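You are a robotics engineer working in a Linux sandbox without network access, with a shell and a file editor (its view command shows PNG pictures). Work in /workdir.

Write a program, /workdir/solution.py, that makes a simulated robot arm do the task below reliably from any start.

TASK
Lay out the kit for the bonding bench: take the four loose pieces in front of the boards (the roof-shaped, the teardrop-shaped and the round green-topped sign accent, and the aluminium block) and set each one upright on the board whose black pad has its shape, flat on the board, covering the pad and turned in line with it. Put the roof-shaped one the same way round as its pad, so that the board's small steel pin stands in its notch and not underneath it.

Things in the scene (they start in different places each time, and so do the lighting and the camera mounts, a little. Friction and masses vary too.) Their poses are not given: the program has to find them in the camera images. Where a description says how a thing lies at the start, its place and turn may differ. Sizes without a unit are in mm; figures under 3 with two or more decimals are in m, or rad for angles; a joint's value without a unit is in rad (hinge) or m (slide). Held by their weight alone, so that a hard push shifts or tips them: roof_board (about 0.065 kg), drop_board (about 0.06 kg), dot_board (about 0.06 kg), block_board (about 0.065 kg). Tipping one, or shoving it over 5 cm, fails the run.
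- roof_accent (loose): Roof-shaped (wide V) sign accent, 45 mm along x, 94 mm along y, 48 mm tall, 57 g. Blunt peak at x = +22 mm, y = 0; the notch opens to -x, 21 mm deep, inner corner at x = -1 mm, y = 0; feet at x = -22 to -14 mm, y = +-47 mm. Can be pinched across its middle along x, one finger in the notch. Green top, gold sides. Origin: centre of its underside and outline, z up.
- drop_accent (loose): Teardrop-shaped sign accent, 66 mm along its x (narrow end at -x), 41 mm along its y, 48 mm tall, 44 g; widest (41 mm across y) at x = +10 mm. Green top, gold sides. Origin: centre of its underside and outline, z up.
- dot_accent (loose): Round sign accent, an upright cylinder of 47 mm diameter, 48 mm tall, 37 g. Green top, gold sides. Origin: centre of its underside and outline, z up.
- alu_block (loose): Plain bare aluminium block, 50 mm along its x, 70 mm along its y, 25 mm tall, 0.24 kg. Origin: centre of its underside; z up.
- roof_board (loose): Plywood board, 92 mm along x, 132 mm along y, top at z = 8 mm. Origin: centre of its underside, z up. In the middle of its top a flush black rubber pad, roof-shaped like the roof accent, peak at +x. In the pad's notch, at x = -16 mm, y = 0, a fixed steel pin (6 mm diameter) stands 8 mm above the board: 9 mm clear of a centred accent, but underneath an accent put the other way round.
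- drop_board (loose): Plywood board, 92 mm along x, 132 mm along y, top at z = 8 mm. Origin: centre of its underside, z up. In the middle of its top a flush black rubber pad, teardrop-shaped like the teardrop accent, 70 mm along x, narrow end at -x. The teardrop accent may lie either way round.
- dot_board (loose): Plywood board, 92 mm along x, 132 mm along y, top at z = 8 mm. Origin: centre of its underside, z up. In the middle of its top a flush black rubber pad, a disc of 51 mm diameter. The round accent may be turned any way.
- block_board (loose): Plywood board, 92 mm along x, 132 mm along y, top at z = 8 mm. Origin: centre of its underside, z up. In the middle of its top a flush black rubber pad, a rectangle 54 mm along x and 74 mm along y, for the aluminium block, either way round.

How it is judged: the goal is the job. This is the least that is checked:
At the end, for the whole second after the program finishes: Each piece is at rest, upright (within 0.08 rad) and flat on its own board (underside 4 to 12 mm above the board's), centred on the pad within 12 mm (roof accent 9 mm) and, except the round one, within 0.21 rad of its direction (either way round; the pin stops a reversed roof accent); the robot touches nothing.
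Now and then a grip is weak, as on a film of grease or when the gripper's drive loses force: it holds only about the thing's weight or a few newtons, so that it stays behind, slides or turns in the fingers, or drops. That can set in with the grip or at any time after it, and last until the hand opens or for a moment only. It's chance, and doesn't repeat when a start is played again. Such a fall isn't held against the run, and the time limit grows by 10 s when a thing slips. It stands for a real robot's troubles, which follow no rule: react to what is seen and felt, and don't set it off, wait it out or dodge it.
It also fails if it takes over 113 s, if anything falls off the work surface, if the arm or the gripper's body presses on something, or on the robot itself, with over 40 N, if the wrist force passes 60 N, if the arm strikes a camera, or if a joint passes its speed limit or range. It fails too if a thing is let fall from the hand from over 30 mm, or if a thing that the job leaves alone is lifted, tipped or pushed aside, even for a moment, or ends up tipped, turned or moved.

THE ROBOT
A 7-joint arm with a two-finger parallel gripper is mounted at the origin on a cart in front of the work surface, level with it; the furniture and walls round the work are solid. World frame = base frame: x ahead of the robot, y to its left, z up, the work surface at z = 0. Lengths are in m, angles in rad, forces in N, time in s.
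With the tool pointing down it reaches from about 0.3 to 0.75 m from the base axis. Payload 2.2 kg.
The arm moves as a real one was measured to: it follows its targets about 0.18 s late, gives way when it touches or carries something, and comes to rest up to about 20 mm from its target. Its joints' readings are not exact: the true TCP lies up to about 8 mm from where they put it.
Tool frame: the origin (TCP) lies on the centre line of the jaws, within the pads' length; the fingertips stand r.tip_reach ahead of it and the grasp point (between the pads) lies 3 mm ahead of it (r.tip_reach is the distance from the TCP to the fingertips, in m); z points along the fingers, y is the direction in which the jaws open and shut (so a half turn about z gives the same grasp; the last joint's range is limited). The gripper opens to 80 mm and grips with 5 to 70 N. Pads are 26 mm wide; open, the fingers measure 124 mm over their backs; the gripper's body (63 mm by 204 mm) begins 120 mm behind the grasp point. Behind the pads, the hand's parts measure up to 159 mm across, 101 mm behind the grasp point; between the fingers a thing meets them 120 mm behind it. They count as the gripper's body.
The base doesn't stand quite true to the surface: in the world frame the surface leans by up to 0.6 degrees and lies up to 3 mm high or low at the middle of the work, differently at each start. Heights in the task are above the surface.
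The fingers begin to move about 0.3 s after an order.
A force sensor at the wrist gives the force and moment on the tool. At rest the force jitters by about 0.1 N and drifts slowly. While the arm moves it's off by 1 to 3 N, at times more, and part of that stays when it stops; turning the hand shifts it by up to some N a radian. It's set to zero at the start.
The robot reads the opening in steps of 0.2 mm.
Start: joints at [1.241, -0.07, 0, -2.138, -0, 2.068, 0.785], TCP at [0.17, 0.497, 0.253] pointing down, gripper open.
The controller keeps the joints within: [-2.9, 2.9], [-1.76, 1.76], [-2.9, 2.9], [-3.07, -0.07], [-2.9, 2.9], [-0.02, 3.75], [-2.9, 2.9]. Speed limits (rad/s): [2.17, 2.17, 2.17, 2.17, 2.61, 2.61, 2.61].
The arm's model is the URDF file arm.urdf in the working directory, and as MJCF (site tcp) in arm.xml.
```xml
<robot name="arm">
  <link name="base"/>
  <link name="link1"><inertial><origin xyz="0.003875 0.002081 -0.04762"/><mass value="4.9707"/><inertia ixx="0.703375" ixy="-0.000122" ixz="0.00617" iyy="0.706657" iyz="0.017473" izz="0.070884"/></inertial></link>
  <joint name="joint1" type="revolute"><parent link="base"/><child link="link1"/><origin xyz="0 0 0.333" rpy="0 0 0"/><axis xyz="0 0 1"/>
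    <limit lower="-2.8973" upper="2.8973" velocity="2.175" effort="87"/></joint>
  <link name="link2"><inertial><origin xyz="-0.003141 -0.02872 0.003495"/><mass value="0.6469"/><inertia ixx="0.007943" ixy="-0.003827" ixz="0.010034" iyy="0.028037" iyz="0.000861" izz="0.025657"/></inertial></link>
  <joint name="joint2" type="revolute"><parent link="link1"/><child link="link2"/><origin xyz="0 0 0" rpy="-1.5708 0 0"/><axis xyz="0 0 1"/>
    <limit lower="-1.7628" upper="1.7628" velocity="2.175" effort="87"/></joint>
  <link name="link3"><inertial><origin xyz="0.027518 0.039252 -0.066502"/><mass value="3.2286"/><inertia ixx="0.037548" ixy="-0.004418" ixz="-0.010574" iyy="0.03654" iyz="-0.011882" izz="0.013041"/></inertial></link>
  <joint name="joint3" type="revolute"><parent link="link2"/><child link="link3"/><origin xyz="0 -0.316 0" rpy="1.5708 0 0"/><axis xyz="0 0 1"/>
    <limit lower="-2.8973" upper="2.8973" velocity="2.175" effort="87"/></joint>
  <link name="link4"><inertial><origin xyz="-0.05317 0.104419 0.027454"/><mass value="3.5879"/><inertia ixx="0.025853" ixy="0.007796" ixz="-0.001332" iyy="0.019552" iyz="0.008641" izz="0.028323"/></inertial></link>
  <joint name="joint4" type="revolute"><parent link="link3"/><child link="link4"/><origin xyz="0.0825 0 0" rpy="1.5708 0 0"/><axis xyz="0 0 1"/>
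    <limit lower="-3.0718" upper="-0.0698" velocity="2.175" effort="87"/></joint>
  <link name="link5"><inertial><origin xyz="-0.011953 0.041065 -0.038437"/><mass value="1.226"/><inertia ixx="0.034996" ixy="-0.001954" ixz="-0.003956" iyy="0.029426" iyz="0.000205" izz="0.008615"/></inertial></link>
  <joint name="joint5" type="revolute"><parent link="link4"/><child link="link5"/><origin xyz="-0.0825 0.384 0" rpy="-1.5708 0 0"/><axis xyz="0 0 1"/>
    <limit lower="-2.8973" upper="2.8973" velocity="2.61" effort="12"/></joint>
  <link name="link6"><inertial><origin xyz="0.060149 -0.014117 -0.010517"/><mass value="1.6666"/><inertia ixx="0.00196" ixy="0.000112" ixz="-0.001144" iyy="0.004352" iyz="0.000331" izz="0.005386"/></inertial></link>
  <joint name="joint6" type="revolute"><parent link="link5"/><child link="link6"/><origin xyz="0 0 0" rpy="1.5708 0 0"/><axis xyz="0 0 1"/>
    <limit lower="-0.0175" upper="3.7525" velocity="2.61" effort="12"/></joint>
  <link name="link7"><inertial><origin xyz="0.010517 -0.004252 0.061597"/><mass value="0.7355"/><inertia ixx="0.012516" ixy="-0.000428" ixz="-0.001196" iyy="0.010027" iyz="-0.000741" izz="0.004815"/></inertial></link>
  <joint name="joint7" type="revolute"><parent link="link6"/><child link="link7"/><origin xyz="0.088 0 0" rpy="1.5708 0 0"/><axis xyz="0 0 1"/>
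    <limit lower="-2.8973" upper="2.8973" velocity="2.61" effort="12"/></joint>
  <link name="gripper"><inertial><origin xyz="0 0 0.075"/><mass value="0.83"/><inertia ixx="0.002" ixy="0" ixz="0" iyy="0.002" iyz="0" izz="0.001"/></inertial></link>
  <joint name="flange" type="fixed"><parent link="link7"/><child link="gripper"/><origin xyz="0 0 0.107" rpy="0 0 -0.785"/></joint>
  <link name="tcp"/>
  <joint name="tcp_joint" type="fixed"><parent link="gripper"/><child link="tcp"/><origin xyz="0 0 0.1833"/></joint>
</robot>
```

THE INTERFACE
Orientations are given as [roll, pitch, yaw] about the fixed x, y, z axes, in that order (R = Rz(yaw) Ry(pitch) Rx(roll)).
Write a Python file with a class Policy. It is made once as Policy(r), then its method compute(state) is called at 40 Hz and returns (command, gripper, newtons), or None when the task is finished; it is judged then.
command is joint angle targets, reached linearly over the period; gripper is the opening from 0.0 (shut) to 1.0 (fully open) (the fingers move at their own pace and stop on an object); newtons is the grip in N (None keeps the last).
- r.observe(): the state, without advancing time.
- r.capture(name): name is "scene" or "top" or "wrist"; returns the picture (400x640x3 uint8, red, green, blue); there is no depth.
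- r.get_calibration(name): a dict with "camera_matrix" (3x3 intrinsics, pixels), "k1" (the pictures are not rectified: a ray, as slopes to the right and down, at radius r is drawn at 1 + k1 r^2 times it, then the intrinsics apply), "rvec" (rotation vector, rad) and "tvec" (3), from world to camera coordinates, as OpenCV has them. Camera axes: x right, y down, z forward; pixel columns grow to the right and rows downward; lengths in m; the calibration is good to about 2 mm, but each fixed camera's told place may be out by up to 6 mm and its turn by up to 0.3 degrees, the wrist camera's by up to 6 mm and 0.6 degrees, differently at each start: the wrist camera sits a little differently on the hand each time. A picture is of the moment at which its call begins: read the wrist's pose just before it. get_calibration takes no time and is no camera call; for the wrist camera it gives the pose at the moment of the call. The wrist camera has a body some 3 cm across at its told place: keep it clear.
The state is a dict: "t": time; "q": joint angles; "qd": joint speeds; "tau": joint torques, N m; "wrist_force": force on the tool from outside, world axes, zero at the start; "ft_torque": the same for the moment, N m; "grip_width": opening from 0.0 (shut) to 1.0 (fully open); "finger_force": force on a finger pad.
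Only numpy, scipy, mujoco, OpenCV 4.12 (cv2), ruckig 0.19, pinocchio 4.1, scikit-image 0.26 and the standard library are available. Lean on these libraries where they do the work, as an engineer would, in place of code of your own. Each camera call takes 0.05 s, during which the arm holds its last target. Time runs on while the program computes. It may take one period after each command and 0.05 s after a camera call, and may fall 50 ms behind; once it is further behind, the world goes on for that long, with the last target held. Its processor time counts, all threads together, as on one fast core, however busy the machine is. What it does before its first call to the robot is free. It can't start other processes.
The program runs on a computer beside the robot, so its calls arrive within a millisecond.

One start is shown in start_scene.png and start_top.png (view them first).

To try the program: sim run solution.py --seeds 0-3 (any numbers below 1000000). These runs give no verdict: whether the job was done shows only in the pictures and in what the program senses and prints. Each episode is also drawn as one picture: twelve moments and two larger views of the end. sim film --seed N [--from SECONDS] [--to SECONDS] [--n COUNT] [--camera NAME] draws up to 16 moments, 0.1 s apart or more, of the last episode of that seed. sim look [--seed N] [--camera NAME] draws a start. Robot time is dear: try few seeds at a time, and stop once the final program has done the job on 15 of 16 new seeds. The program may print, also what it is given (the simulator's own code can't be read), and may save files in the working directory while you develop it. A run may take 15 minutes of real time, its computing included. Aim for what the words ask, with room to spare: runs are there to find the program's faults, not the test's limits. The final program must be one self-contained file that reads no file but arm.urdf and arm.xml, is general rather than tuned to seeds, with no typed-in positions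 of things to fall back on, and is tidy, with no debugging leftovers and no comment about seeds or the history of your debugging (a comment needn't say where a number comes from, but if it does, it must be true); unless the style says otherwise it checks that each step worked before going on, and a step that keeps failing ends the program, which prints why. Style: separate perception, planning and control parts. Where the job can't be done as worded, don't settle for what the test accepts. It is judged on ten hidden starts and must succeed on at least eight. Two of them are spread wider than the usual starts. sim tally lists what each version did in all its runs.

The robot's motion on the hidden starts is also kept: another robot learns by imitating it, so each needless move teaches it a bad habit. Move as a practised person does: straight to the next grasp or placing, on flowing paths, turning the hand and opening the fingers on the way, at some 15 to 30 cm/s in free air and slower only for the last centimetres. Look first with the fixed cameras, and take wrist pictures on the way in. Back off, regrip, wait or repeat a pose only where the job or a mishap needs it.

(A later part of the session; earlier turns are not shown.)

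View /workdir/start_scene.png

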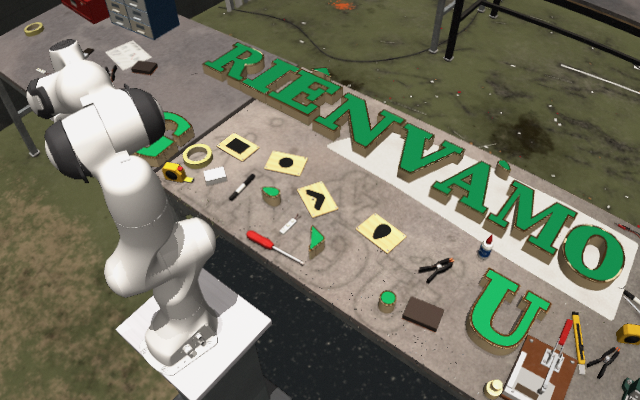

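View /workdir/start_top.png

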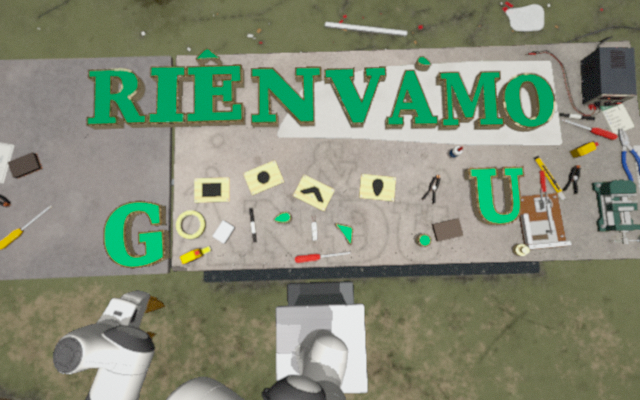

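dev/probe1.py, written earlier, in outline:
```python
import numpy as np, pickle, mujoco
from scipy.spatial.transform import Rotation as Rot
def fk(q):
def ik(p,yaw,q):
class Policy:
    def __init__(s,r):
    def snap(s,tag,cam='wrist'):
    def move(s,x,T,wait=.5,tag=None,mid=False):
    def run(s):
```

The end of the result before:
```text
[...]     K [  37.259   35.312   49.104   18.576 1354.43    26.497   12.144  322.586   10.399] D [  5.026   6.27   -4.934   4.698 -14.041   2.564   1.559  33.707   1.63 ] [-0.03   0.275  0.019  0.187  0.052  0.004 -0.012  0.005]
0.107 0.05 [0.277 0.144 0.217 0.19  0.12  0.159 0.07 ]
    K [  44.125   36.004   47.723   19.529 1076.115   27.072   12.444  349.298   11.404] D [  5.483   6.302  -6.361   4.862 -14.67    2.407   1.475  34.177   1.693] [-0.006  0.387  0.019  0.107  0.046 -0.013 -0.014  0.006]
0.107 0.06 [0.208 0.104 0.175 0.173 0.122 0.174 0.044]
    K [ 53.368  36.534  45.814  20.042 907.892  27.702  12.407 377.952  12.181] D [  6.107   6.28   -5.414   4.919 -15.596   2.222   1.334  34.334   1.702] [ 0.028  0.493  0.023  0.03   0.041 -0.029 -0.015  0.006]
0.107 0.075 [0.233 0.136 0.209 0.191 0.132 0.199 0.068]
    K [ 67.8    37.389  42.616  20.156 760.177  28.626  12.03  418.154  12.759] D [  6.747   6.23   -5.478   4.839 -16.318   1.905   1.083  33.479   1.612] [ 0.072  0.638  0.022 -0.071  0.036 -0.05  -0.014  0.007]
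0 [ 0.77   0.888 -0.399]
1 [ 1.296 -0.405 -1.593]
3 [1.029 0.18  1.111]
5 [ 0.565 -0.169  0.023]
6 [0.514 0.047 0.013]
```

```bash
cd /workdir; cat > dev/e.py <<'E'
import sys; sys.path.insert(0,'dev')
from probe1 import *
import cv2, glob
from scipy.ndimage import map_coordinates
from scipy.optimize import least_squares
np.set_printoptions(precision=2,suppress=True,linewidth=170)
log,pics=pickle.load(open('data/probe1.pkl','rb'))
tag,_,st,c,im=pics[0]; p,R,_=fk(st['q']); Rc=cv2.Rodrigues(c['rvec'])[0]; pc=-Rc.T@c['tvec']
Pt=R.T@(pc-p); Rt=R.T@Rc.T; K=c['camera_matrix']; print(Pt*1e3)
def line(im,a,b,rng=9):
    a=np.array(a,float); b=np.array(b,float)
    for rng in (rng,3,2):
        d=(b-a)/np.linalg.norm(b-a); n=np.array([-d[1],d[0]]); s=np.arange(-rng,rng+.01,.25)
        pts=a+np.linspace(0,1,25)[:,None]*(b-a); X=pts[:,None]+s[None,:,None]*n
        f=lambda o:np.stack([map_coordinates(im[...,k].astype(float),[X[...,1]+o*n[1],X[...,0]+o*n[0]],order=1) for k in range(3)],-1)
        ch=lambda v:np.log((v[...,0]+5)/(v[...,1]+5))+.5*np.log((v[...,0]+5)/(v[...,2]+5))
        g=np.linalg.norm(f(.75)-f(-.75),axis=-1)*(np.abs(ch(f(2))-ch(f(-2)))>.2)
        k=g.argmax(1); o=s[k]; t=np.linspace(0,1,25)
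        w=least_squares(lambda w:w[0]+(w[1]-w[0])*t-o,[np.median(o)]*2,loss='cauchy',f_scale=.3).x
        a=a+w[0]*n; b=b+w[1]*n
    return np.cross([*a,1],[*b,1])
def corners(im,dl=(0,0),dr=(0,0)):
    out=[]
    for d,segs in ((dl,[((235,229),(195,245)),((247,234),(248,252)),((240,272),(215,312))]),(dr,[((377,229),(415,245)),((364,234),(364,252)),((368,272),(380,312))])):
        L=[line(im,np.add(a,d),np.add(b,d)) for a,b in segs]
        for i in (0,1):
            x=np.cross(L[i],L[i+1]); out.append(x[:2]/x[2])
        out.append([-(L[0][1]*(out[-2][1]+20)+L[0][2])/L[0][0],out[-2][1]+20])
        out.append([-(L[2][1]*(out[-2][1]+60)+L[2][2])/L[2][0],out[-2][1]+60])
    return np.array(out)
def tipguess(im):
    v=im.astype(float)+5; m=((np.log(v[...,0]/v[...,1])>.2)&(np.log(v[...,0]/v[...,2])>.55)).astype(np.uint8); m=cv2.morphologyEx(m,cv2.MORPH_OPEN,np.ones((3,3)))
    n,l,s,_=cv2.connectedComponentsWithStats(m); o=[]
    for x,ref in ((170,(245,227)),(440,(366,227))):
        ys,xs=np.nonzero(l==l[290,x]); k=np.argmin(ys+(-xs if x<300 else xs)*.5); o.append((xs[k]-ref[0],ys[k]-ref[1]))
    return o
Cs=[]
for f in sorted(glob.glob('looks/wrist_*')):
    im=cv2.imread(f)[...,::-1]; Cs.append(corners(im,*tipguess(im))); print(Cs[-1][[0,1,4,5]].ravel())
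Cs=np.array(Cs); print(Cs.mean(0),Cs.std(0))
def back(uv,axis,val):
    d=Rt@np.linalg.solve(K,[*uv,1]); return (Pt+d*(val-Pt[axis])/d[axis])*1e3
for uv in Cs.mean(0): print(back(uv,2,.022),back(uv,1,.04*np.sign(uv[0]-310)),back(uv,0,.012))
print(corners(pics[10][4]))
np.save('data/tips.npy',Cs)
cv2.imwrite('pics/m.png',cv2.resize(pics[10][4][200:,60:600,::-1],None,fx=3.5,fy=3.5,interpolation=cv2.INTER_CUBIC))
E
python3 dev/e.py
```

```text
[  67.21    8.85 -163.29]
[253.07 221.34 253.21 260.18 368.71 222.55 367.12 259.76]
[252.4  222.65 254.87 259.23 369.51 221.23 369.71 276.25]
[254.13 212.39 254.42 249.71 367.17 211.53 365.15 264.89]
[240.96 224.88 243.59 272.27  12.   -12.77  12.    29.61]
[249.99 220.52 252.56 259.06 367.34 221.12 365.81 257.64]
[259.13 216.9  261.72 253.2  377.58 216.33 375.16 251.62]
[234.01 222.79 236.59 269.27 369.95 217.45 369.   255.16]
[255.27 217.54 256.69 253.79 370.64 216.16 367.25 277.18]
[254.06 220.63 254.19 258.82 367.12 221.51 365.93 257.08]
[260.25 214.98 262.38 251.19 378.3  216.16 375.95 251.96]
[251.37 222.92 254.   260.17 349.74 213.07 343.1  190.01]
[254.51 219.77 255.67 258.16 370.4  219.25 368.88 255.95]
[256.09 217.29 259.27 253.31 374.14 216.08 372.68 253.08]
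[253.02 210.14 255.66 246.35 370.9  210.67 368.36 272.78]
[253.05 218.71 256.03 254.22 367.96 217.91 366.76 271.11]
[252.67 210.76 256.01 245.08 367.35 211.19 364.66 271.36]
[247.74 209.38 249.62 245.6  365.24 209.9  362.13 260.16]
[254.19 212.12 256.95 247.21 369.02 211.86 365.72 267.61]
[250.55 215.55 251.82 252.54 366.31 216.3  363.75 268.13]
[254.84 226.2  255.53 264.09 371.96 227.65 368.79 282.58]
[248.11 215.01 250.98 250.48 365.44 215.6  361.51 263.98]
[255.99 213.95 259.08 249.64 374.82 212.54 373.96 251.01]
[256.31 217.06 256.03 255.14 369.96 218.88 366.25 275.12]
[250.42 219.78 252.98 256.3  369.   218.53 365.59 272.2 ]
[254.1  221.68 255.83 257.74 368.62 220.09 367.94 279.52]
[255.39 216.95 256.36 254.87 371.92 217.51 371.31 255.61]
[250.48 218.4  251.7  255.84 348.07 209.42 368.35 276.3 ]
[250.21 218.8  252.78 254.6  365.84 218.   362.96 266.  ]
[256.13 211.83 258.89 247.35 406.   223.84 406.   323.02]
[251.09 218.43 251.14 257.22 364.77 219.67 363.88 256.97]
[259.99 221.74 262.81 256.81 375.85 220.43 375.56 258.13]
[249.25 213.42 251.51 249.99 365.89 212.77 363.68 265.39]
[254.08 218.51 257.01 254.22 372.88 217.7  370.52 254.22]
[252.28 211.8  252.02 251.49 370.09 212.75 366.4  272.92]
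[226.   217.7  228.59 264.27 362.79 211.96 361.82 249.14]
[251.09 217.56 254.03 252.64 364.39 215.94 364.15 253.84]
[246.76 213.72 247.49 251.06 361.31 213.42 360.12 249.65]
[256.09 208.58 256.02 247.16 372.66 209.6  370.69 246.  ]
[241.29 214.15 243.09 251.3  341.38 206.16 351.87 240.21]
[250.01 222.51 252.72 258.14 349.09 214.04 354.66 233.35]
[[251.41 217.23]
 [253.3  254.74]
 [198.14 237.23]
 [217.39 314.74]
 [359.05 210.35]
 [358.13 255.41]
 [406.87 230.35]
 [378.88 315.41]] [[ 6.41  4.35]
 [ 6.34  5.98]
 [ 7.21  4.35]
 [ 7.94  5.98]
 [56.43 36.  ]
 [56.11 40.61]
 [56.72 36.  ]
 [56.96 40.61]]
[ 14.71 -40.98  22.  ] [ 15.74 -40.    18.37] [ 12.   -43.55  31.56]
[-13.06 -41.27  22.  ] [-11.03 -40.    17.3 ] [ 12.   -25.62 -35.85]
[  0.14 -79.26  22.  ] [ 30.03 -40.   -60.56] [ 12.   -63.69 -10.75]
[-61.45 -71.07  22.  ] [-11.43 -40.   -50.04] [ 12.   -25.45 -83.78]
[19.57 33.21 22.  ] [ 6.3 40.  73.6] [12.   37.09 51.44]
[-13.61  33.49  22.  ] [-34.95  40.    70.93] [ 12.    25.68 -36.71]
[ 5.14 67.   22.  ] [ 33.96  40.   -64.04] [12.   60.57  1.52]
[-62.05  50.44  22.  ] [-29.61  40.   -24.51] [ 12.    26.61 -84.15]
[[245.93 222.1 ]
 [248.78 257.94]
 [193.27 242.1 ]
 [211.1  317.94]
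 [363.23 220.28]
 [362.23 258.36]
 [406.67 240.28]
 [382.26 318.36]]
```

```bash
cd /workdir; cat > dev/f.py <<'E'
exec(open('dev/e.py').read().split('def line')[0])
from scipy.ndimage import map_coordinates
W=[p for p in pics if p[1]=='wrist']
for i,p in enumerate(W): print(i,p[0],p[2]['grip_width'])
med=np.median([p[4] for p in W[1:12]],0).astype(np.uint8)
mx=np.max([p[4] for p in W[1:12]],0)
cv2.imwrite('data/fingers.png',mx[...,::-1])
cv2.imwrite('pics/m.png',np.vstack([cv2.resize(i[200:,0:600,::-1],None,fx=3.2,fy=3.2,interpolation=cv2.INTER_CUBIC) for i in (mx,W[-1][4])]))
def edges(im,rows):
    v=im.astype(float); 
    for r in rows:
        g=np.linalg.norm(v[r,2:]-v[r,:-2],axis=-1); ch=np.log((v[r,:,0]+5)/(v[r,:,2]+5)); m=ch>.6
        out=[]
        for x in np.nonzero(m[1:]!=m[:-1])[0]:
            if 4<x<634:
                k=x-3+np.argmax(g[x-3:x+3]); a,b,c_=g[k-1:k+2]; out.append(k+1+.5*(a-c_)/(a-2*b+c_))
        print(r,np.round(out,2))
for im in (mx,W[-2][4],W[-1][4],W[-5][4]): edges(im,[224,226,228,232,240,248,254,258,262,270,280,300,320,340,360]); print()
E
python3 dev/f.py
```

View /workdir/pics/m.png

```text
[  67.21    8.85 -163.29]
0 start 0.999167701863354
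1 mid 0.999167701863354
2 roof 0.999167701863354
3 roof 0.999167701863354
4 Bblk 0.999167701863354
5 mid 0.999167701863354
6 Bdrop 0.999167701863354
7 Broof 0.999167701863354
8 drop 0.999167701863354
9 blk 0.999167701863354
10 dot 0.999167701863354
11 dot 0.999167701863354
12 grip 0.5373167701863354
13 lift 0.5373167701863354
14 Bdot 0.5373167701863354
15 down 0.5373167701863354
16 open 0.7999378881987577
17 up 0.7999378881987577
18 shut 0.006037267080745342
224 []
226 [237.24 246.34 362.96 373.08]
228 [230.77 246.51 362.44 378.3 ]
232 [220.54 246.81 362.97 385.82]
240 [199.67 247.11 362.88 404.94]
248 [178.21 247.85 362.83 420.83]
254 [166.47 248.15 362.38 432.56]
258 [156.64 248.36 362.36 439.05]
262 [148.29 246.17 363.51 446.16]
270 [132.31 241.24 366.3  460.17]
280 [104.43 234.79 369.74 481.63]
300 [ 75.95 222.57 376.32 504.  ]
320 [ 38.62 209.84 383.02 531.83]
340 [197.34 389.65 558.39]
360 [184.68 396.15 576.76]

224 [252.58 258.25 298.81 296.65 321.79 321.79 351.08 358.03]
226 [249.21 258.06 351.23 361.63]
228 [243.29 258.26 286.52 286.52 351.08 364.07]
232 [231.63 258.59 331.76 331.76 351.41 374.37]
240 [213.54 259.06 283.65 283.65 351.05 390.41]
248 [194.77 259.43 285.43 285.43 351.09 406.32]
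254 [182.8  259.91 289.01 289.01 350.97 416.2 ]
258 [173.34 259.89 293.23 293.23 350.98 423.07]
262 [166.42 257.91 301.07 303.26 309.86 309.86 315.58 315.57 351.9  429.79]
270 [150.63 254.03 353.79 441.63]
280 [125.78 248.34 356.11 467.2 ]
300 [ 97.55 238.18 360.9  481.37]
320 [ 62.92 227.32 365.69 506.25]
340 [ 31.68 216.77 370.16 529.81]
360 [206.13 375.03 546.09]

224 [289.89 289.89 300.05 309.57 325.83 325.83]
226 [298.05 313.06 327.11 327.11]
228 [286.01 317.55 325.25 325.24]
232 [282.66 323.83 331.9  331.9 ]
240 [267.33 334.98]
248 [254.69 344.91]
254 [244.56 352.57]
258 [237.94 356.7 ]
262 [233.38 360.53]
270 [222.91 368.22]
280 [199.35 388.92]
300 [185.41 391.87]
320 [163.6  405.38]
340 [142.4  417.34]
360 [126.98 424.54]

224 [269.97 273.49 335.92 342.21]
226 [263.2  273.78 335.75 346.09]
228 [258.91 273.85 336.17 348.88]
232 [247.93 273.89 336.04 357.62]
240 [230.64 273.96 293.08 309.33 335.79 373.99]
248 [213.23 271.93 276.03 283.87 319.25 327.12 336.65 385.77]
254 [201.18 271.24 270.92 276.65 326.34 332.54 335.86 394.91]
258 [195.68 268.72 268.68 273.64 329.45 334.67 337.86 401.35]
262 [188.14 271.87 331.62 336.4  336.4  406.55]
270 [173.14 270.03 333.78 417.39]
280 [150.15 271.   333.12 332.9  336.88 441.27]
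300 [125.09 257.93 282.02 289.87 316.61 324.23 340.67 452.18]
320 [ 95.77 250.16 342.93 473.94]
340 [ 68.15 242.1  344.96 492.38]
360 [ 44.22 234.1  346.05 505.58]
```

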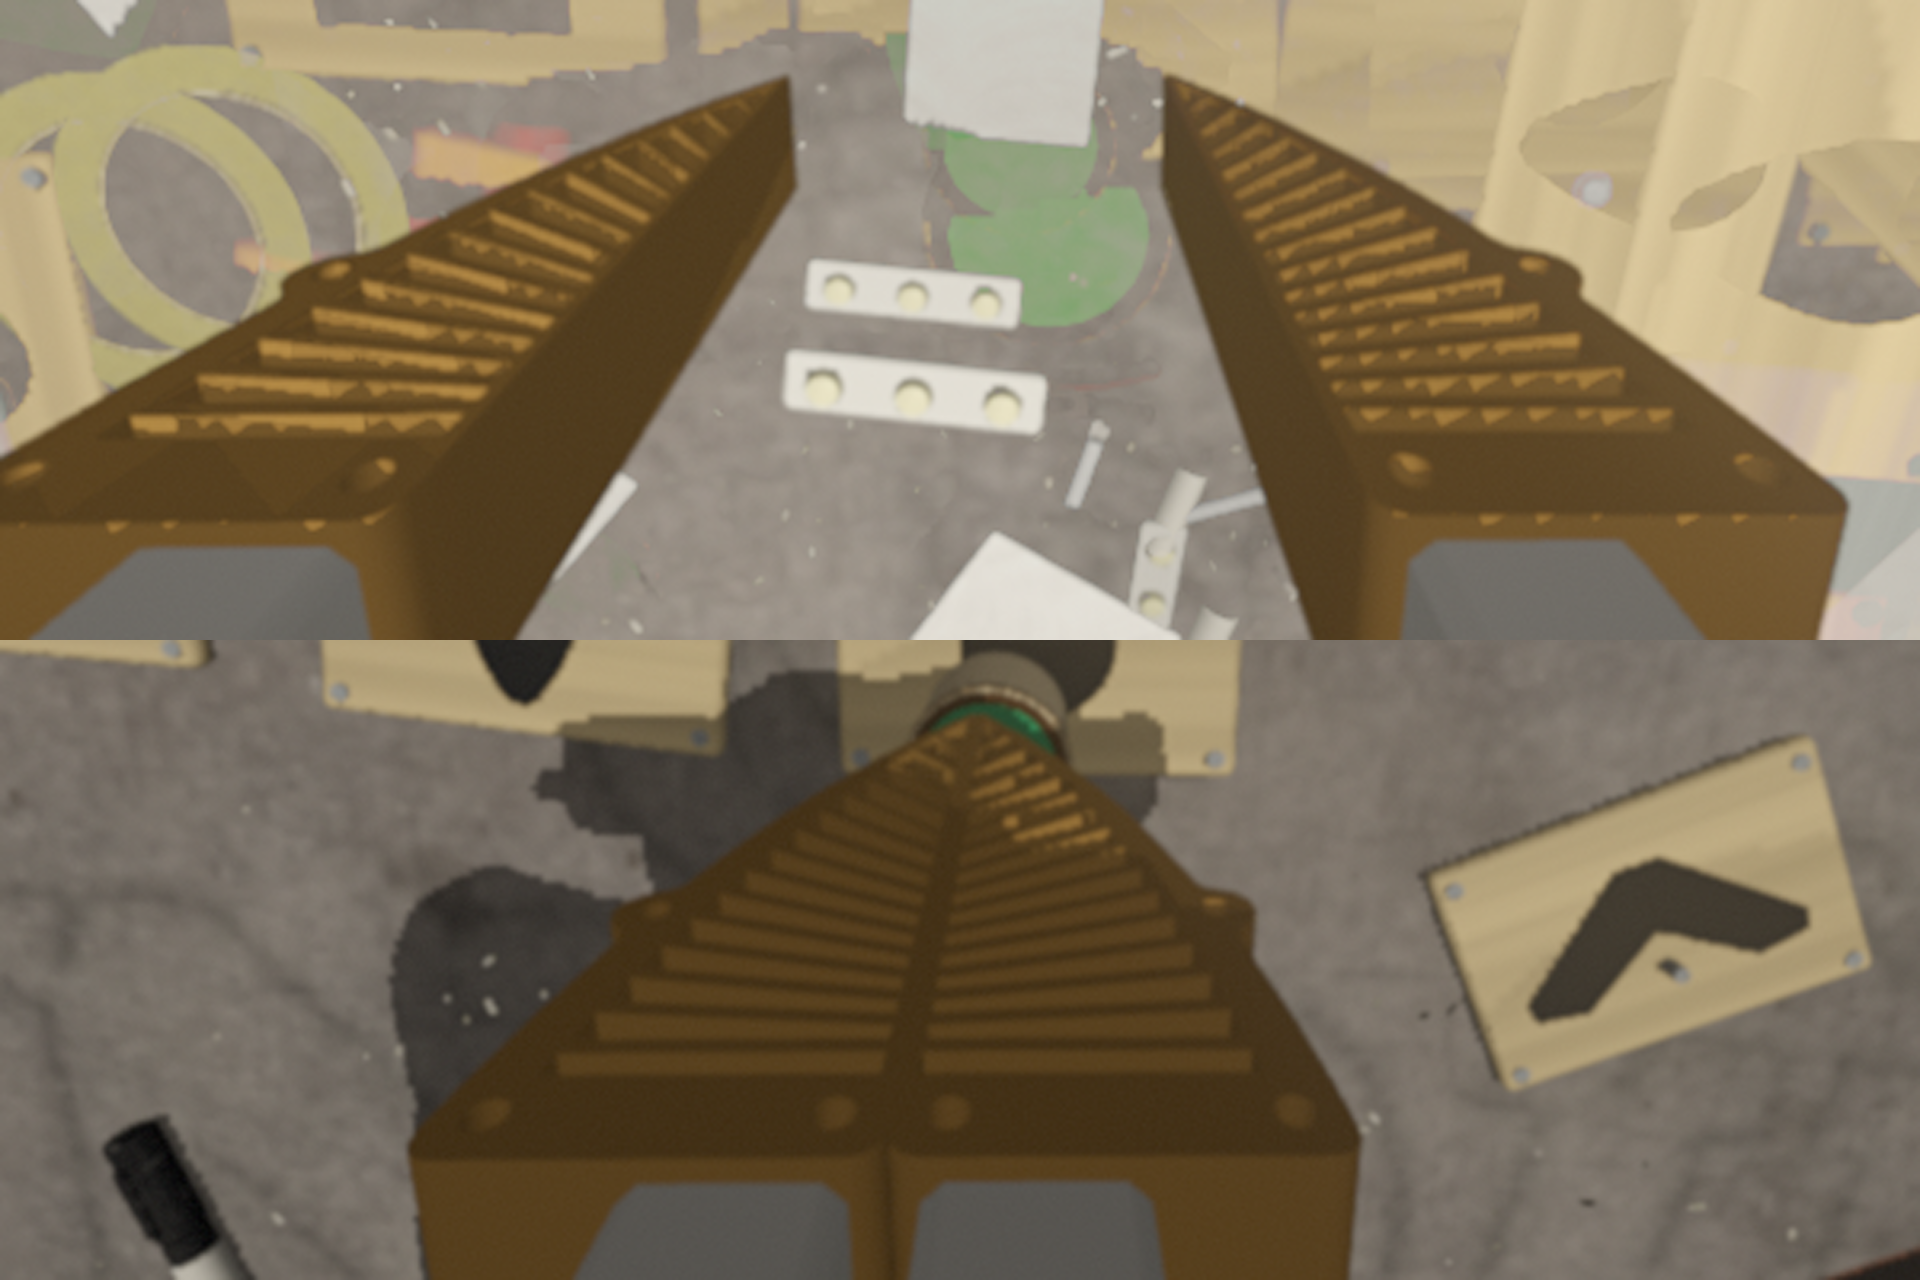

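```bash
cd /workdir; cat > dev/g.py <<'E'
exec(open('dev/e.py').read().split('def line')[0])
from skimage.measure import find_contours, approximate_polygon
W=[p for p in pics if p[1]=='wrist']; k1=c['k1']
def proj(X,P,R):
    v=(X-P)@R; s=v[...,:2]/v[...,2:]; s=s*(1+k1*(s**2).sum(-1,keepdims=True)); return s*K[0,0]+K[:2,2]
def mount(w): return Pt+w[:3], Rot.from_rotvec(w[3:]).as_matrix()@Rt
h=.03997
def res(w):
    P,R=mount(w); X=np.array([[.013,-h,.022],[-.013,-h,.022],[.013,h,.022],[-.013,h,.022]])
    r=(proj(X,P,R)-[[246.2,222.6],[248.4,258],[363,222.8],[362.3,258.3]]).ravel()/.3
    o=[]
    for s,us in ((-1,[234.79,209.84,184.68]),(1,[369.74,383.02,396.15])):
        a,b=proj(np.array([[-.013,s*h,.022],[-.013,s*h,-.07]]),P,R)
        o+=[(a[0]+(v-a[1])*(b[0]-a[0])/(b[1]-a[1])-u)/.3 for u,v in zip(us,(280,320,360))]
    return np.r_[r,o,w[:3]/.0035,w[3:]/.005]
s=least_squares(res,np.zeros(6)); print(s.x*1e3,s.fun); P,R=mount(s.x)
for uv in [(237.24,226),(220.54,232),(199.67,240),(178.21,248),(156.64,258),(132.31,270),(75.95,300),(38.62,320),(373.08,226),(385.82,232),(404.94,240),(420.83,248),(439.05,258),(460.17,270),(504,300),(531.83,320),(576.76,360)]:
    d=R@np.linalg.solve(K,[*uv,1]); print(uv,(P+d*(.013-P[0])/d[0])*1e3)
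def rect(i,c,z,yaw,half=.075,res=.00025):
    p,Rw,_=fk(W[i][2]['q']); g=np.arange(-half,half,res); X,Y=np.meshgrid(g,g)
    Xw=np.stack([c[0]+X*np.cos(yaw)-Y*np.sin(yaw),c[1]+X*np.sin(yaw)+Y*np.cos(yaw),X*0+z],-1)
    uv=proj((Xw-p)@Rw,P,R).astype(np.float32); im=cv2.remap(W[i][4],uv[...,0],uv[...,1],cv2.INTER_CUBIC)
    return im
ims=[rect(3,(.508,.361),.048,0),rect(8,(.357,-.243),.048,0),rect(11,(.473,.077),.048,0),rect(18,(.555,-.324),.008,.4),rect(16,(.653,.057),.008,0),rect(4,(.674,.23),.008,0)]
cv2.imwrite('pics/m.png',np.vstack([np.hstack(ims[:3]),np.hstack(ims[3:])])[...,::-1])
out=[]
for i,im in enumerate(ims):
    v=im.astype(float); f=(v[...,1]-v[...,0])/(v[...,1]+v[...,0]) if i<3 else -v[...,0]
    cs=[c_ for c_ in find_contours(cv2.GaussianBlur(f,(0,0),1),.14 if i<3 else -120) if np.allclose(c_[0],c_[-1])]; c_=max(cs,key=len)[:,::-1]*.25-75
    out.append(c_); print(i,cv2.minAreaRect(c_.astype(np.float32)))
    if i<3: continue
    m=((v[...,0]/v[...,2]>1.35)).astype(np.uint8); c2=max(cv2.findContours(m,0,1)[0],key=len); print('  board',cv2.minAreaRect(c2.astype(np.float32)*.25-75))
pickle.dump((out,P,R),open('data/cont.pkl','wb'))
E
python3 dev/g.py
```

View /workdir/pics/m.png

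```text
[  67.21    8.85 -163.29]
[ 1.03  3.23  2.82 -3.24  1.74 -1.71] [ 0.09  0.19  0.25  0.52  1.34 -0.42 -0.4  -0.59  0.03 -0.27  0.12 -0.81 -0.5   0.32  0.29  0.92  0.81 -0.65  0.35 -0.34]
(237.24, 226) [ 13.   -43.86  14.43]
(220.54, 232) [ 13.   -50.46   2.26]
(199.67, 240) [ 13.   -57.24 -11.71]
(178.21, 248) [ 13.   -63.32 -23.62]
(156.64, 258) [ 13.   -67.26 -36.23]
(132.31, 270) [ 13.   -70.51 -48.82]
(75.95, 300) [ 13.   -74.94 -72.03]
(38.62, 320) [ 13.   -77.   -83.22]
(373.08, 226) [13.   45.26 14.48]
(385.82, 232) [13.   50.93  2.28]
(404.94, 240) [ 13.    58.65 -11.71]
(420.83, 248) [ 13.    63.54 -23.64]
(439.05, 258) [ 13.    67.93 -36.29]
(460.17, 270) [ 13.    71.99 -48.91]
(504, 300) [ 13.    76.3  -72.19]
(531.83, 320) [ 13.    77.94 -83.41]
(576.76, 360) [ 13.    77.56 -99.74]
0 ((16.673660278320312, 0.6533889770507812), (37.379695892333984, 84.71551513671875), 81.22502136230469)
1 ((8.271281242370605, -11.734977722167969), (33.82394027709961, 58.745277404785156), 1.0189059972763062)
2 ((10.86367130279541, -9.391735076904297), (38.71878433227539, 38.460906982421875), 73.47573852539062)
3 ((1.9219188690185547, -14.064407348632812), (48.58271408081055, 98.62637329101562), 0.9563246965408325)
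  board ((4.313446044921875, -10.424697875976562), (95.52855682373047, 130.23379516601562), 0.6700955629348755)
4 ((13.08106803894043, -14.202983856201172), (43.14055252075195, 68.09871673583984), 82.2362060546875)
  board ((-5.5, -12.25), (125.5, 139.0), 90.0)
5 ((-19.139307022094727, -66.4412612915039), (1.8445988893508911, 2.8439788818359375), 55.909523010253906)
  board ((-6.000007629394531, -0.12500762939453125), (137.99996948242188, 149.74996948242188), -0.0)
/workdir/dev/g.py:32: RuntimeWarning: invalid value encountered in divide
  m=((v[...,0]/v[...,2]>1.35)).astype(np.uint8); c2=max(cv2.findContours(m,0,1)[0],key=len); print('  board',cv2.minAreaRect(c2.astype(np.float32)*.25-75))
```

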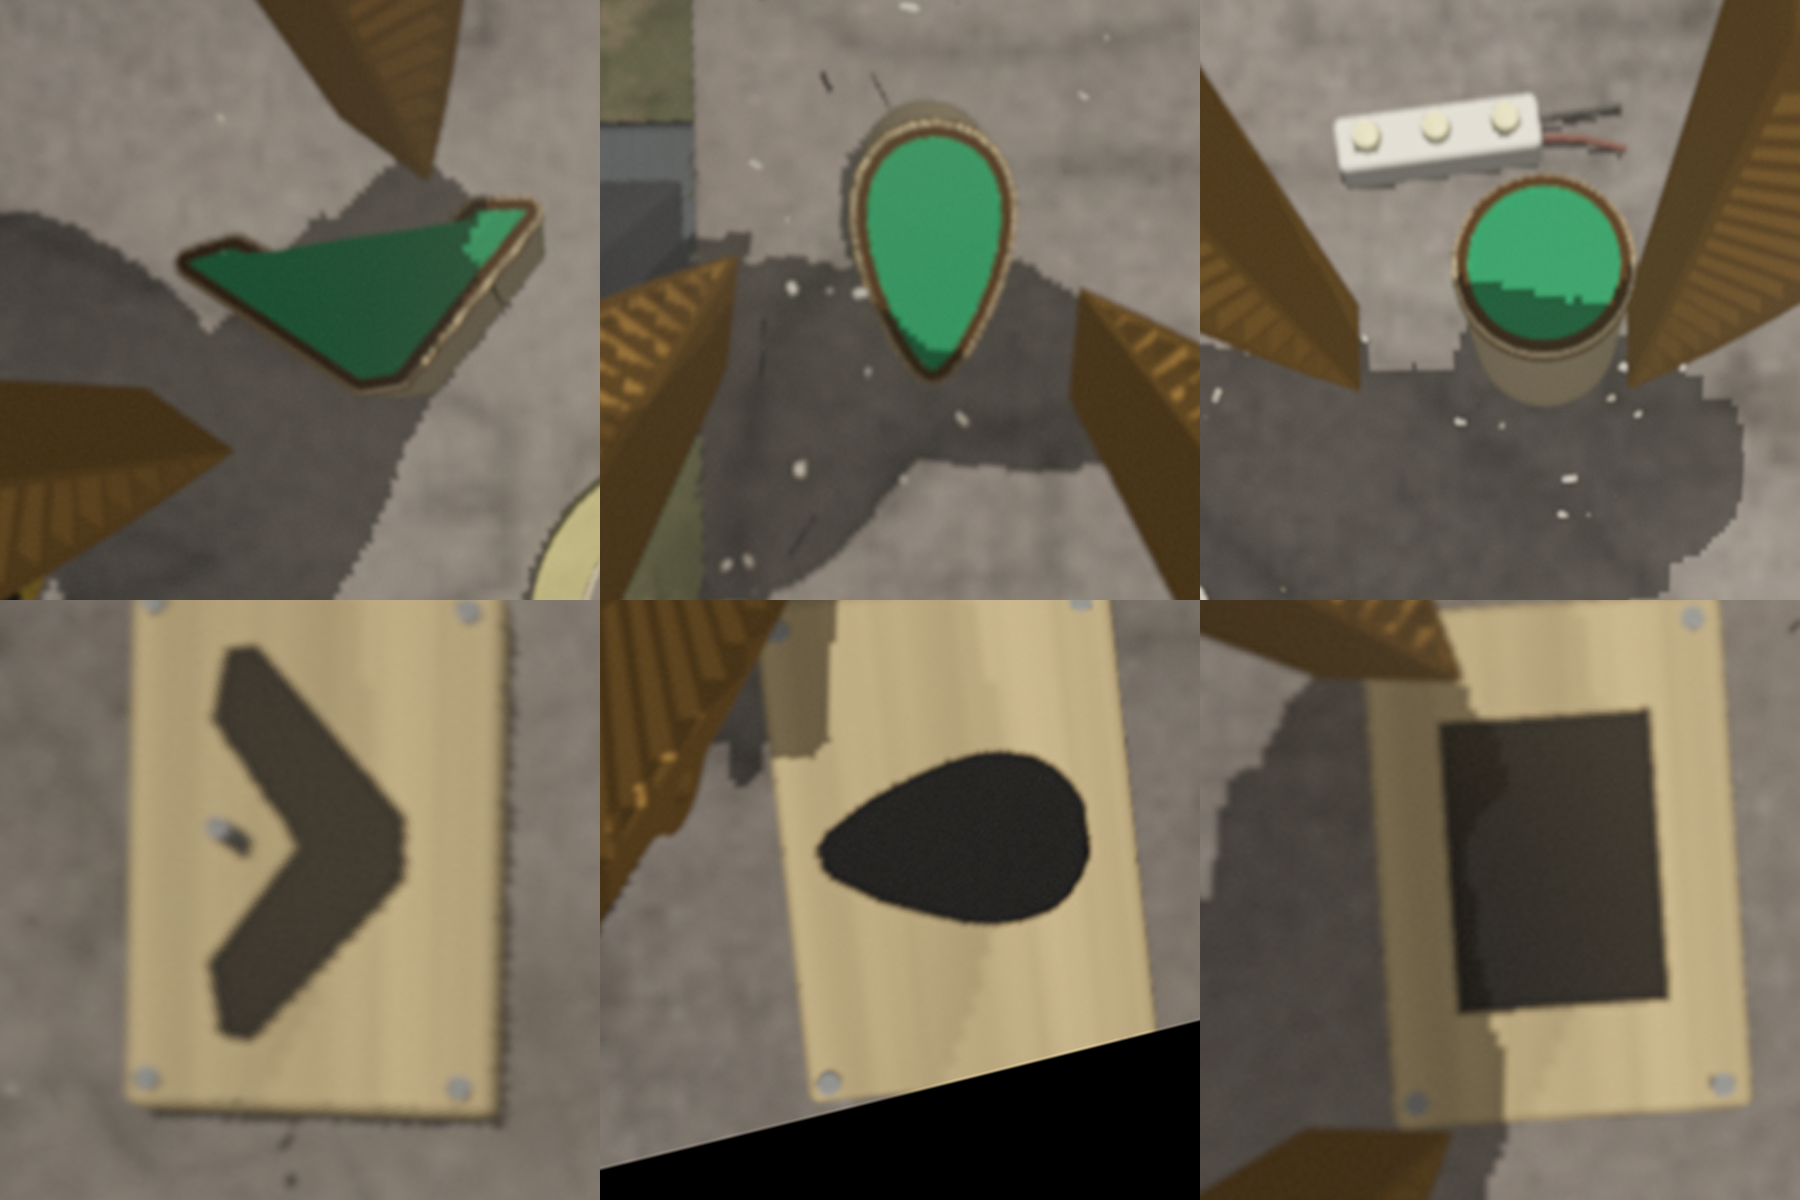

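```bash
cd /workdir; cat > dev/h.py <<'E'
src=open('dev/g.py').read(); exec(src.split('ims=[rect')[0].replace('print(','(lambda *a:0)('))
np.set_printoptions(precision=2,suppress=True,linewidth=170)
def contour(im,kind):
    # rough mask then snap to the strongest colour gradient along the normal
    v=im.astype(float)+1; f=(v[...,1]-v[...,0])/(v[...,1]+v[...,0]) if kind=='g' else -v[...,0]
    cs=[c_ for c_ in find_contours(cv2.GaussianBlur(f,(0,0),3),.14 if kind=='g' else (-85 if kind=='p' else -170)) if np.allclose(c_[0],c_[-1])]
    c_=max(cs,key=len)[:-1:4,::-1]; t=np.roll(c_,-3,0)-np.roll(c_,3,0); n=t[:,::-1]*[1,-1]; n/=np.linalg.norm(n,axis=1,keepdims=True)
    s=np.arange(-5,5.1,.25); X=c_[:,None]+s[None,:,None]*n[:,None]
    F=lambda o:np.stack([map_coordinates(v[...,k],[X[...,1]+o*n[:,1:],X[...,0]+o*n[:,:1]],order=1) for k in range(3)],-1)
    k=np.linalg.norm(F(2)-F(-2),axis=-1).argmax(1); return (c_+s[k,None]*n)*.25-75
for z in (.04,.044,.048):
  for i,c0 in ((10,(.473,.077)),(11,(.473,.077)),(12,(.473,.077)),(2,(.508,.361)),(3,(.508,.361)),(1,(.508,.361)),(8,(.357,-.243)),(9,(.357,-.243))):
    cc=contour(rect(i,c0,z,0),'g').astype(np.float32); M=cv2.moments(cc); print(z,i,np.array([np.sqrt(M['m00']/np.pi)*2,M['m10']/M['m00'],M['m01']/M['m00']]))
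for z in (0,.004,.008):
  for i,c0 in ((4,(.674,.23)),(6,(.674,.23)),(3,(.674,.23)),(2,(.674,.23)),(6,(.646,-.107)),(4,(.653,.057)),(6,(.653,.057)),(14,(.653,.057)),(16,(.653,.057)),(17,(.555,-.324))):
    cc=contour(rect(i,c0,z,0),'p').astype(np.float32); M=cv2.moments(cc); print(z,i,np.array([np.sqrt(M['m00']/np.pi)*2,M['m10']/M['m00'],M['m01']/M['m00']]))
print(2*np.sqrt(54*74/np.pi))
for i in (11,12,15): print(fk(W[i][2]['q'])[0]*1e3)
def sym(cc,flip):
    from scipy.spatial import cKDTree
    cc=cc-cc.mean(0); best=None
    for a in np.arange(0,np.pi,.003):
        q=cc@np.array([[np.cos(a),-np.sin(a)],[np.sin(a),np.cos(a)]]); q[:,1]-=(q[:,1].max()+q[:,1].min())/2
        e=cKDTree(q).query(q*[1,-1])[0].mean()
        if best is None or e<best[0]: best=(e,q)
    q=best[1]; q[:,0]-=(q[:,0].max()+q[:,0].min())/2
    if np.sign(cv2.moments(q.astype(np.float32))['m10'])!=flip: q=-q
    print('ext',q.max(0),best[0]); print(cv2.approxPolyDP(q.astype(np.float32),.45,True)[:,0].tolist().__repr__().replace('], [','] [')[:0]); print(np.round(cv2.approxPolyDP(q.astype(np.float32),.5,True)[:,0].astype(float),1).tolist()); return q
Q=[sym(contour(rect(3,(.508,.361),.044,0),'g'),-1),sym(contour(rect(8,(.357,-.243),.044,0),'g'),1),sym(contour(rect(18,(.555,-.324),.004,0),'p'),-1),sym(contour(rect(16,(.653,.057),.004,0),'p'),1)]
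for q in (Q[1],Q[3]):
    a=np.arctan2(np.abs(q[:,1]),q[:,0]); o=np.argsort(a); A=np.radians([0,15,30,45,60,80,100,120,140,155,165,173,180]); r=np.hypot(*q.T)
    rr=np.array([np.median(r[np.argsort(np.abs(a-x))[:4]]) for x in A]); print(np.round(np.c_[rr*np.cos(A),rr*np.sin(A)],1).tolist())
E
python3 dev/h.py
```

```text
[  67.21    8.85 -163.29]
0.04 10 [ 40.19  11.62 -13.19]
0.04 11 [ 40.49  10.8  -13.56]
0.04 12 [ 40.5   -5.03 -13.17]
0.04 2 [48.27 15.83 -4.79]
0.04 3 [48.58 13.89 -4.75]
0.04 1 [48.41 21.97 -8.9 ]
0.04 8 [ 44.28   8.79 -12.85]
0.04 9 [ 44.69   0.12 -17.54]
0.044 10 [ 39.44  11.7  -11.61]
0.044 11 [ 39.49  10.83 -11.5 ]
0.044 12 [ 39.48  -4.62 -11.13]
0.044 2 [47.49 16.52 -4.32]
0.044 3 [47.6  14.92 -4.07]
0.044 1 [47.75 19.73 -7.15]
0.044 8 [ 43.41   8.6  -13.99]
0.044 9 [ 43.82   3.41 -15.16]
0.048 10 [ 38.65  11.78 -10.06]
0.048 11 [38.48 10.86 -9.45]
0.048 12 [38.49 -4.18 -9.11]
0.048 2 [46.76 17.21 -3.81]
0.048 3 [46.62 15.92 -3.39]
0.048 1 [47.17 17.56 -5.44]
0.048 8 [ 42.55   8.39 -15.1 ]
0.048 9 [ 42.95   6.71 -12.76]
0 4 [71.84 11.69 -9.62]
0 6 [70.93 14.25 -8.97]
0 3 [ 73.9   14.61 -15.73]
0 2 [ 72.88  15.16 -15.19]
0 6 [ 51.52   5.98 -16.9 ]
0 4 [ 55.2   11.28 -13.1 ]
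0 6 [ 54.7   13.91 -10.54]
0 14 [53.88 16.07 -9.72]
0 16 [54.43 14.92 -8.07]
0 17 [ 54.19   4.2  -23.04]
0.004 4 [70.72 12.5  -9.69]
0.004 6 [ 69.85  14.85 -11.68]
0.004 3 [ 72.63  12.62 -12.77]
0.004 2 [ 71.91  13.5  -12.84]
0.004 6 [ 50.76   7.12 -14.32]
0.004 4 [ 54.36  12.41 -10.51]
0.004 6 [ 53.88  14.83 -10.56]
0.004 14 [ 53.04  16.69 -12.28]
0.004 16 [ 53.35  15.77 -11.45]
0.004 17 [ 53.41   6.4  -19.87]
0.008 4 [69.63 13.31 -9.78]
0.008 6 [ 68.75  15.44 -14.36]
0.008 3 [71.38 10.64 -9.79]
0.008 2 [ 70.95  11.86 -10.5 ]
0.008 6 [ 49.98   8.26 -11.75]
0.008 4 [53.53 13.55 -7.92]
0.008 6 [ 53.06  15.75 -10.58]
0.008 14 [ 52.21  17.33 -14.85]
0.008 16 [ 52.24  16.62 -14.83]
0.008 17 [ 52.67   8.56 -16.65]
71.32927323870412
[469.07  77.48  40.41]
[469.25  77.52  40.46]
[ 639.4  -106.11   46.55]
ext [19.13 43.26] 0.3500299253489658

[[-16.5, 43.3], [-17.9, 41.8], [-19.1, 33.8], [-17.2, 27.2], [-18.5, 26.3], [-16.6, 20.5], [-16.8, 18.0], [-18.0, 15.7], [-17.0, 14.8], [-16.8, -24.0], [-17.6, -25.6], [-17.0, -26.4], [-17.8, -29.5], [-16.9, -30.7], [-18.1, -30.8], [-19.0, -32.0], [-18.3, -39.8], [-17.0, -43.3], [18.3, -5.2], [19.1, 2.9], [18.3, 5.5]]
ext [29.87 17.15] 0.2775553843333373

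[[-29.9, -0.5], [-28.8, -2.5], [-24.1, -5.8], [-21.0, -6.3], [-19.8, -7.2], [-19.7, -8.2], [-8.8, -13.4], [0.7, -16.3], [12.7, -17.2], [19.1, -15.8], [23.6, -13.3], [28.0, -7.6], [29.3, -4.7], [29.9, -0.3], [28.3, 7.1], [24.1, 12.8], [16.6, 16.5], [7.3, 17.2], [1.3, 16.5], [-14.6, 11.3], [-24.3, 6.1], [-28.5, 2.3]]
ext [24.53 49.95] 0.4996462816861434

[[-14.5, 49.9], [-19.6, 49.3], [-21.9, 47.5], [-24.5, 30.6], [-3.1, 1.0], [-6.2, -5.8], [-10.0, -9.9], [-18.3, -22.8], [-19.8, -23.7], [-24.5, -31.9], [-21.6, -47.7], [-20.4, -49.3], [-17.4, -49.9], [-13.6, -49.7], [-11.6, -48.0], [-10.0, -45.2], [-9.0, -45.0], [-7.8, -42.9], [-6.4, -42.1], [-5.2, -39.9], [-4.2, -39.7], [22.7, -9.1], [24.3, -5.4], [24.5, 4.8], [23.5, 9.6], [17.5, 16.6], [15.3, 17.9], [14.4, 19.9], [3.3, 31.4], [3.1, 32.3], [0.1, 34.7], [-0.9, 36.8], [-2.5, 37.5], [-4.1, 40.2], [-7.2, 42.4], [-7.2, 43.4], [-9.7, 45.3], [-11.3, 48.1]]
ext [34.68 22.03] 0.31731913472163015

[[34.2, 7.5], [29.0, 15.8], [23.6, 19.6], [14.2, 21.9], [-0.2, 20.7], [-19.6, 13.5], [-29.9, 7.3], [-33.9, 2.9], [-34.7, 0.3], [-34.4, -2.3], [-31.6, -5.9], [-21.8, -12.0], [-13.9, -15.8], [1.3, -20.8], [8.7, -22.0], [16.1, -21.5], [23.6, -19.3], [27.9, -16.2], [31.7, -11.7], [34.5, -5.5]]
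[[29.8, 0.0], [28.1, 7.5], [23.2, 13.4], [16.3, 16.3], [9.9, 17.1], [2.9, 16.6], [-2.7, 15.1], [-7.9, 13.7], [-13.4, 11.3], [-18.7, 8.7], [-23.2, 6.2], [-27.2, 3.3], [-29.4, 0.0]]
[[34.4, 0.0], [33.2, 8.9], [28.1, 16.2], [20.5, 20.5], [12.7, 21.9], [3.7, 21.1], [-3.4, 19.3], [-9.9, 17.1], [-16.9, 14.2], [-23.5, 11.0], [-28.9, 7.7], [-33.2, 4.1], [-34.6, 0.0]]
```

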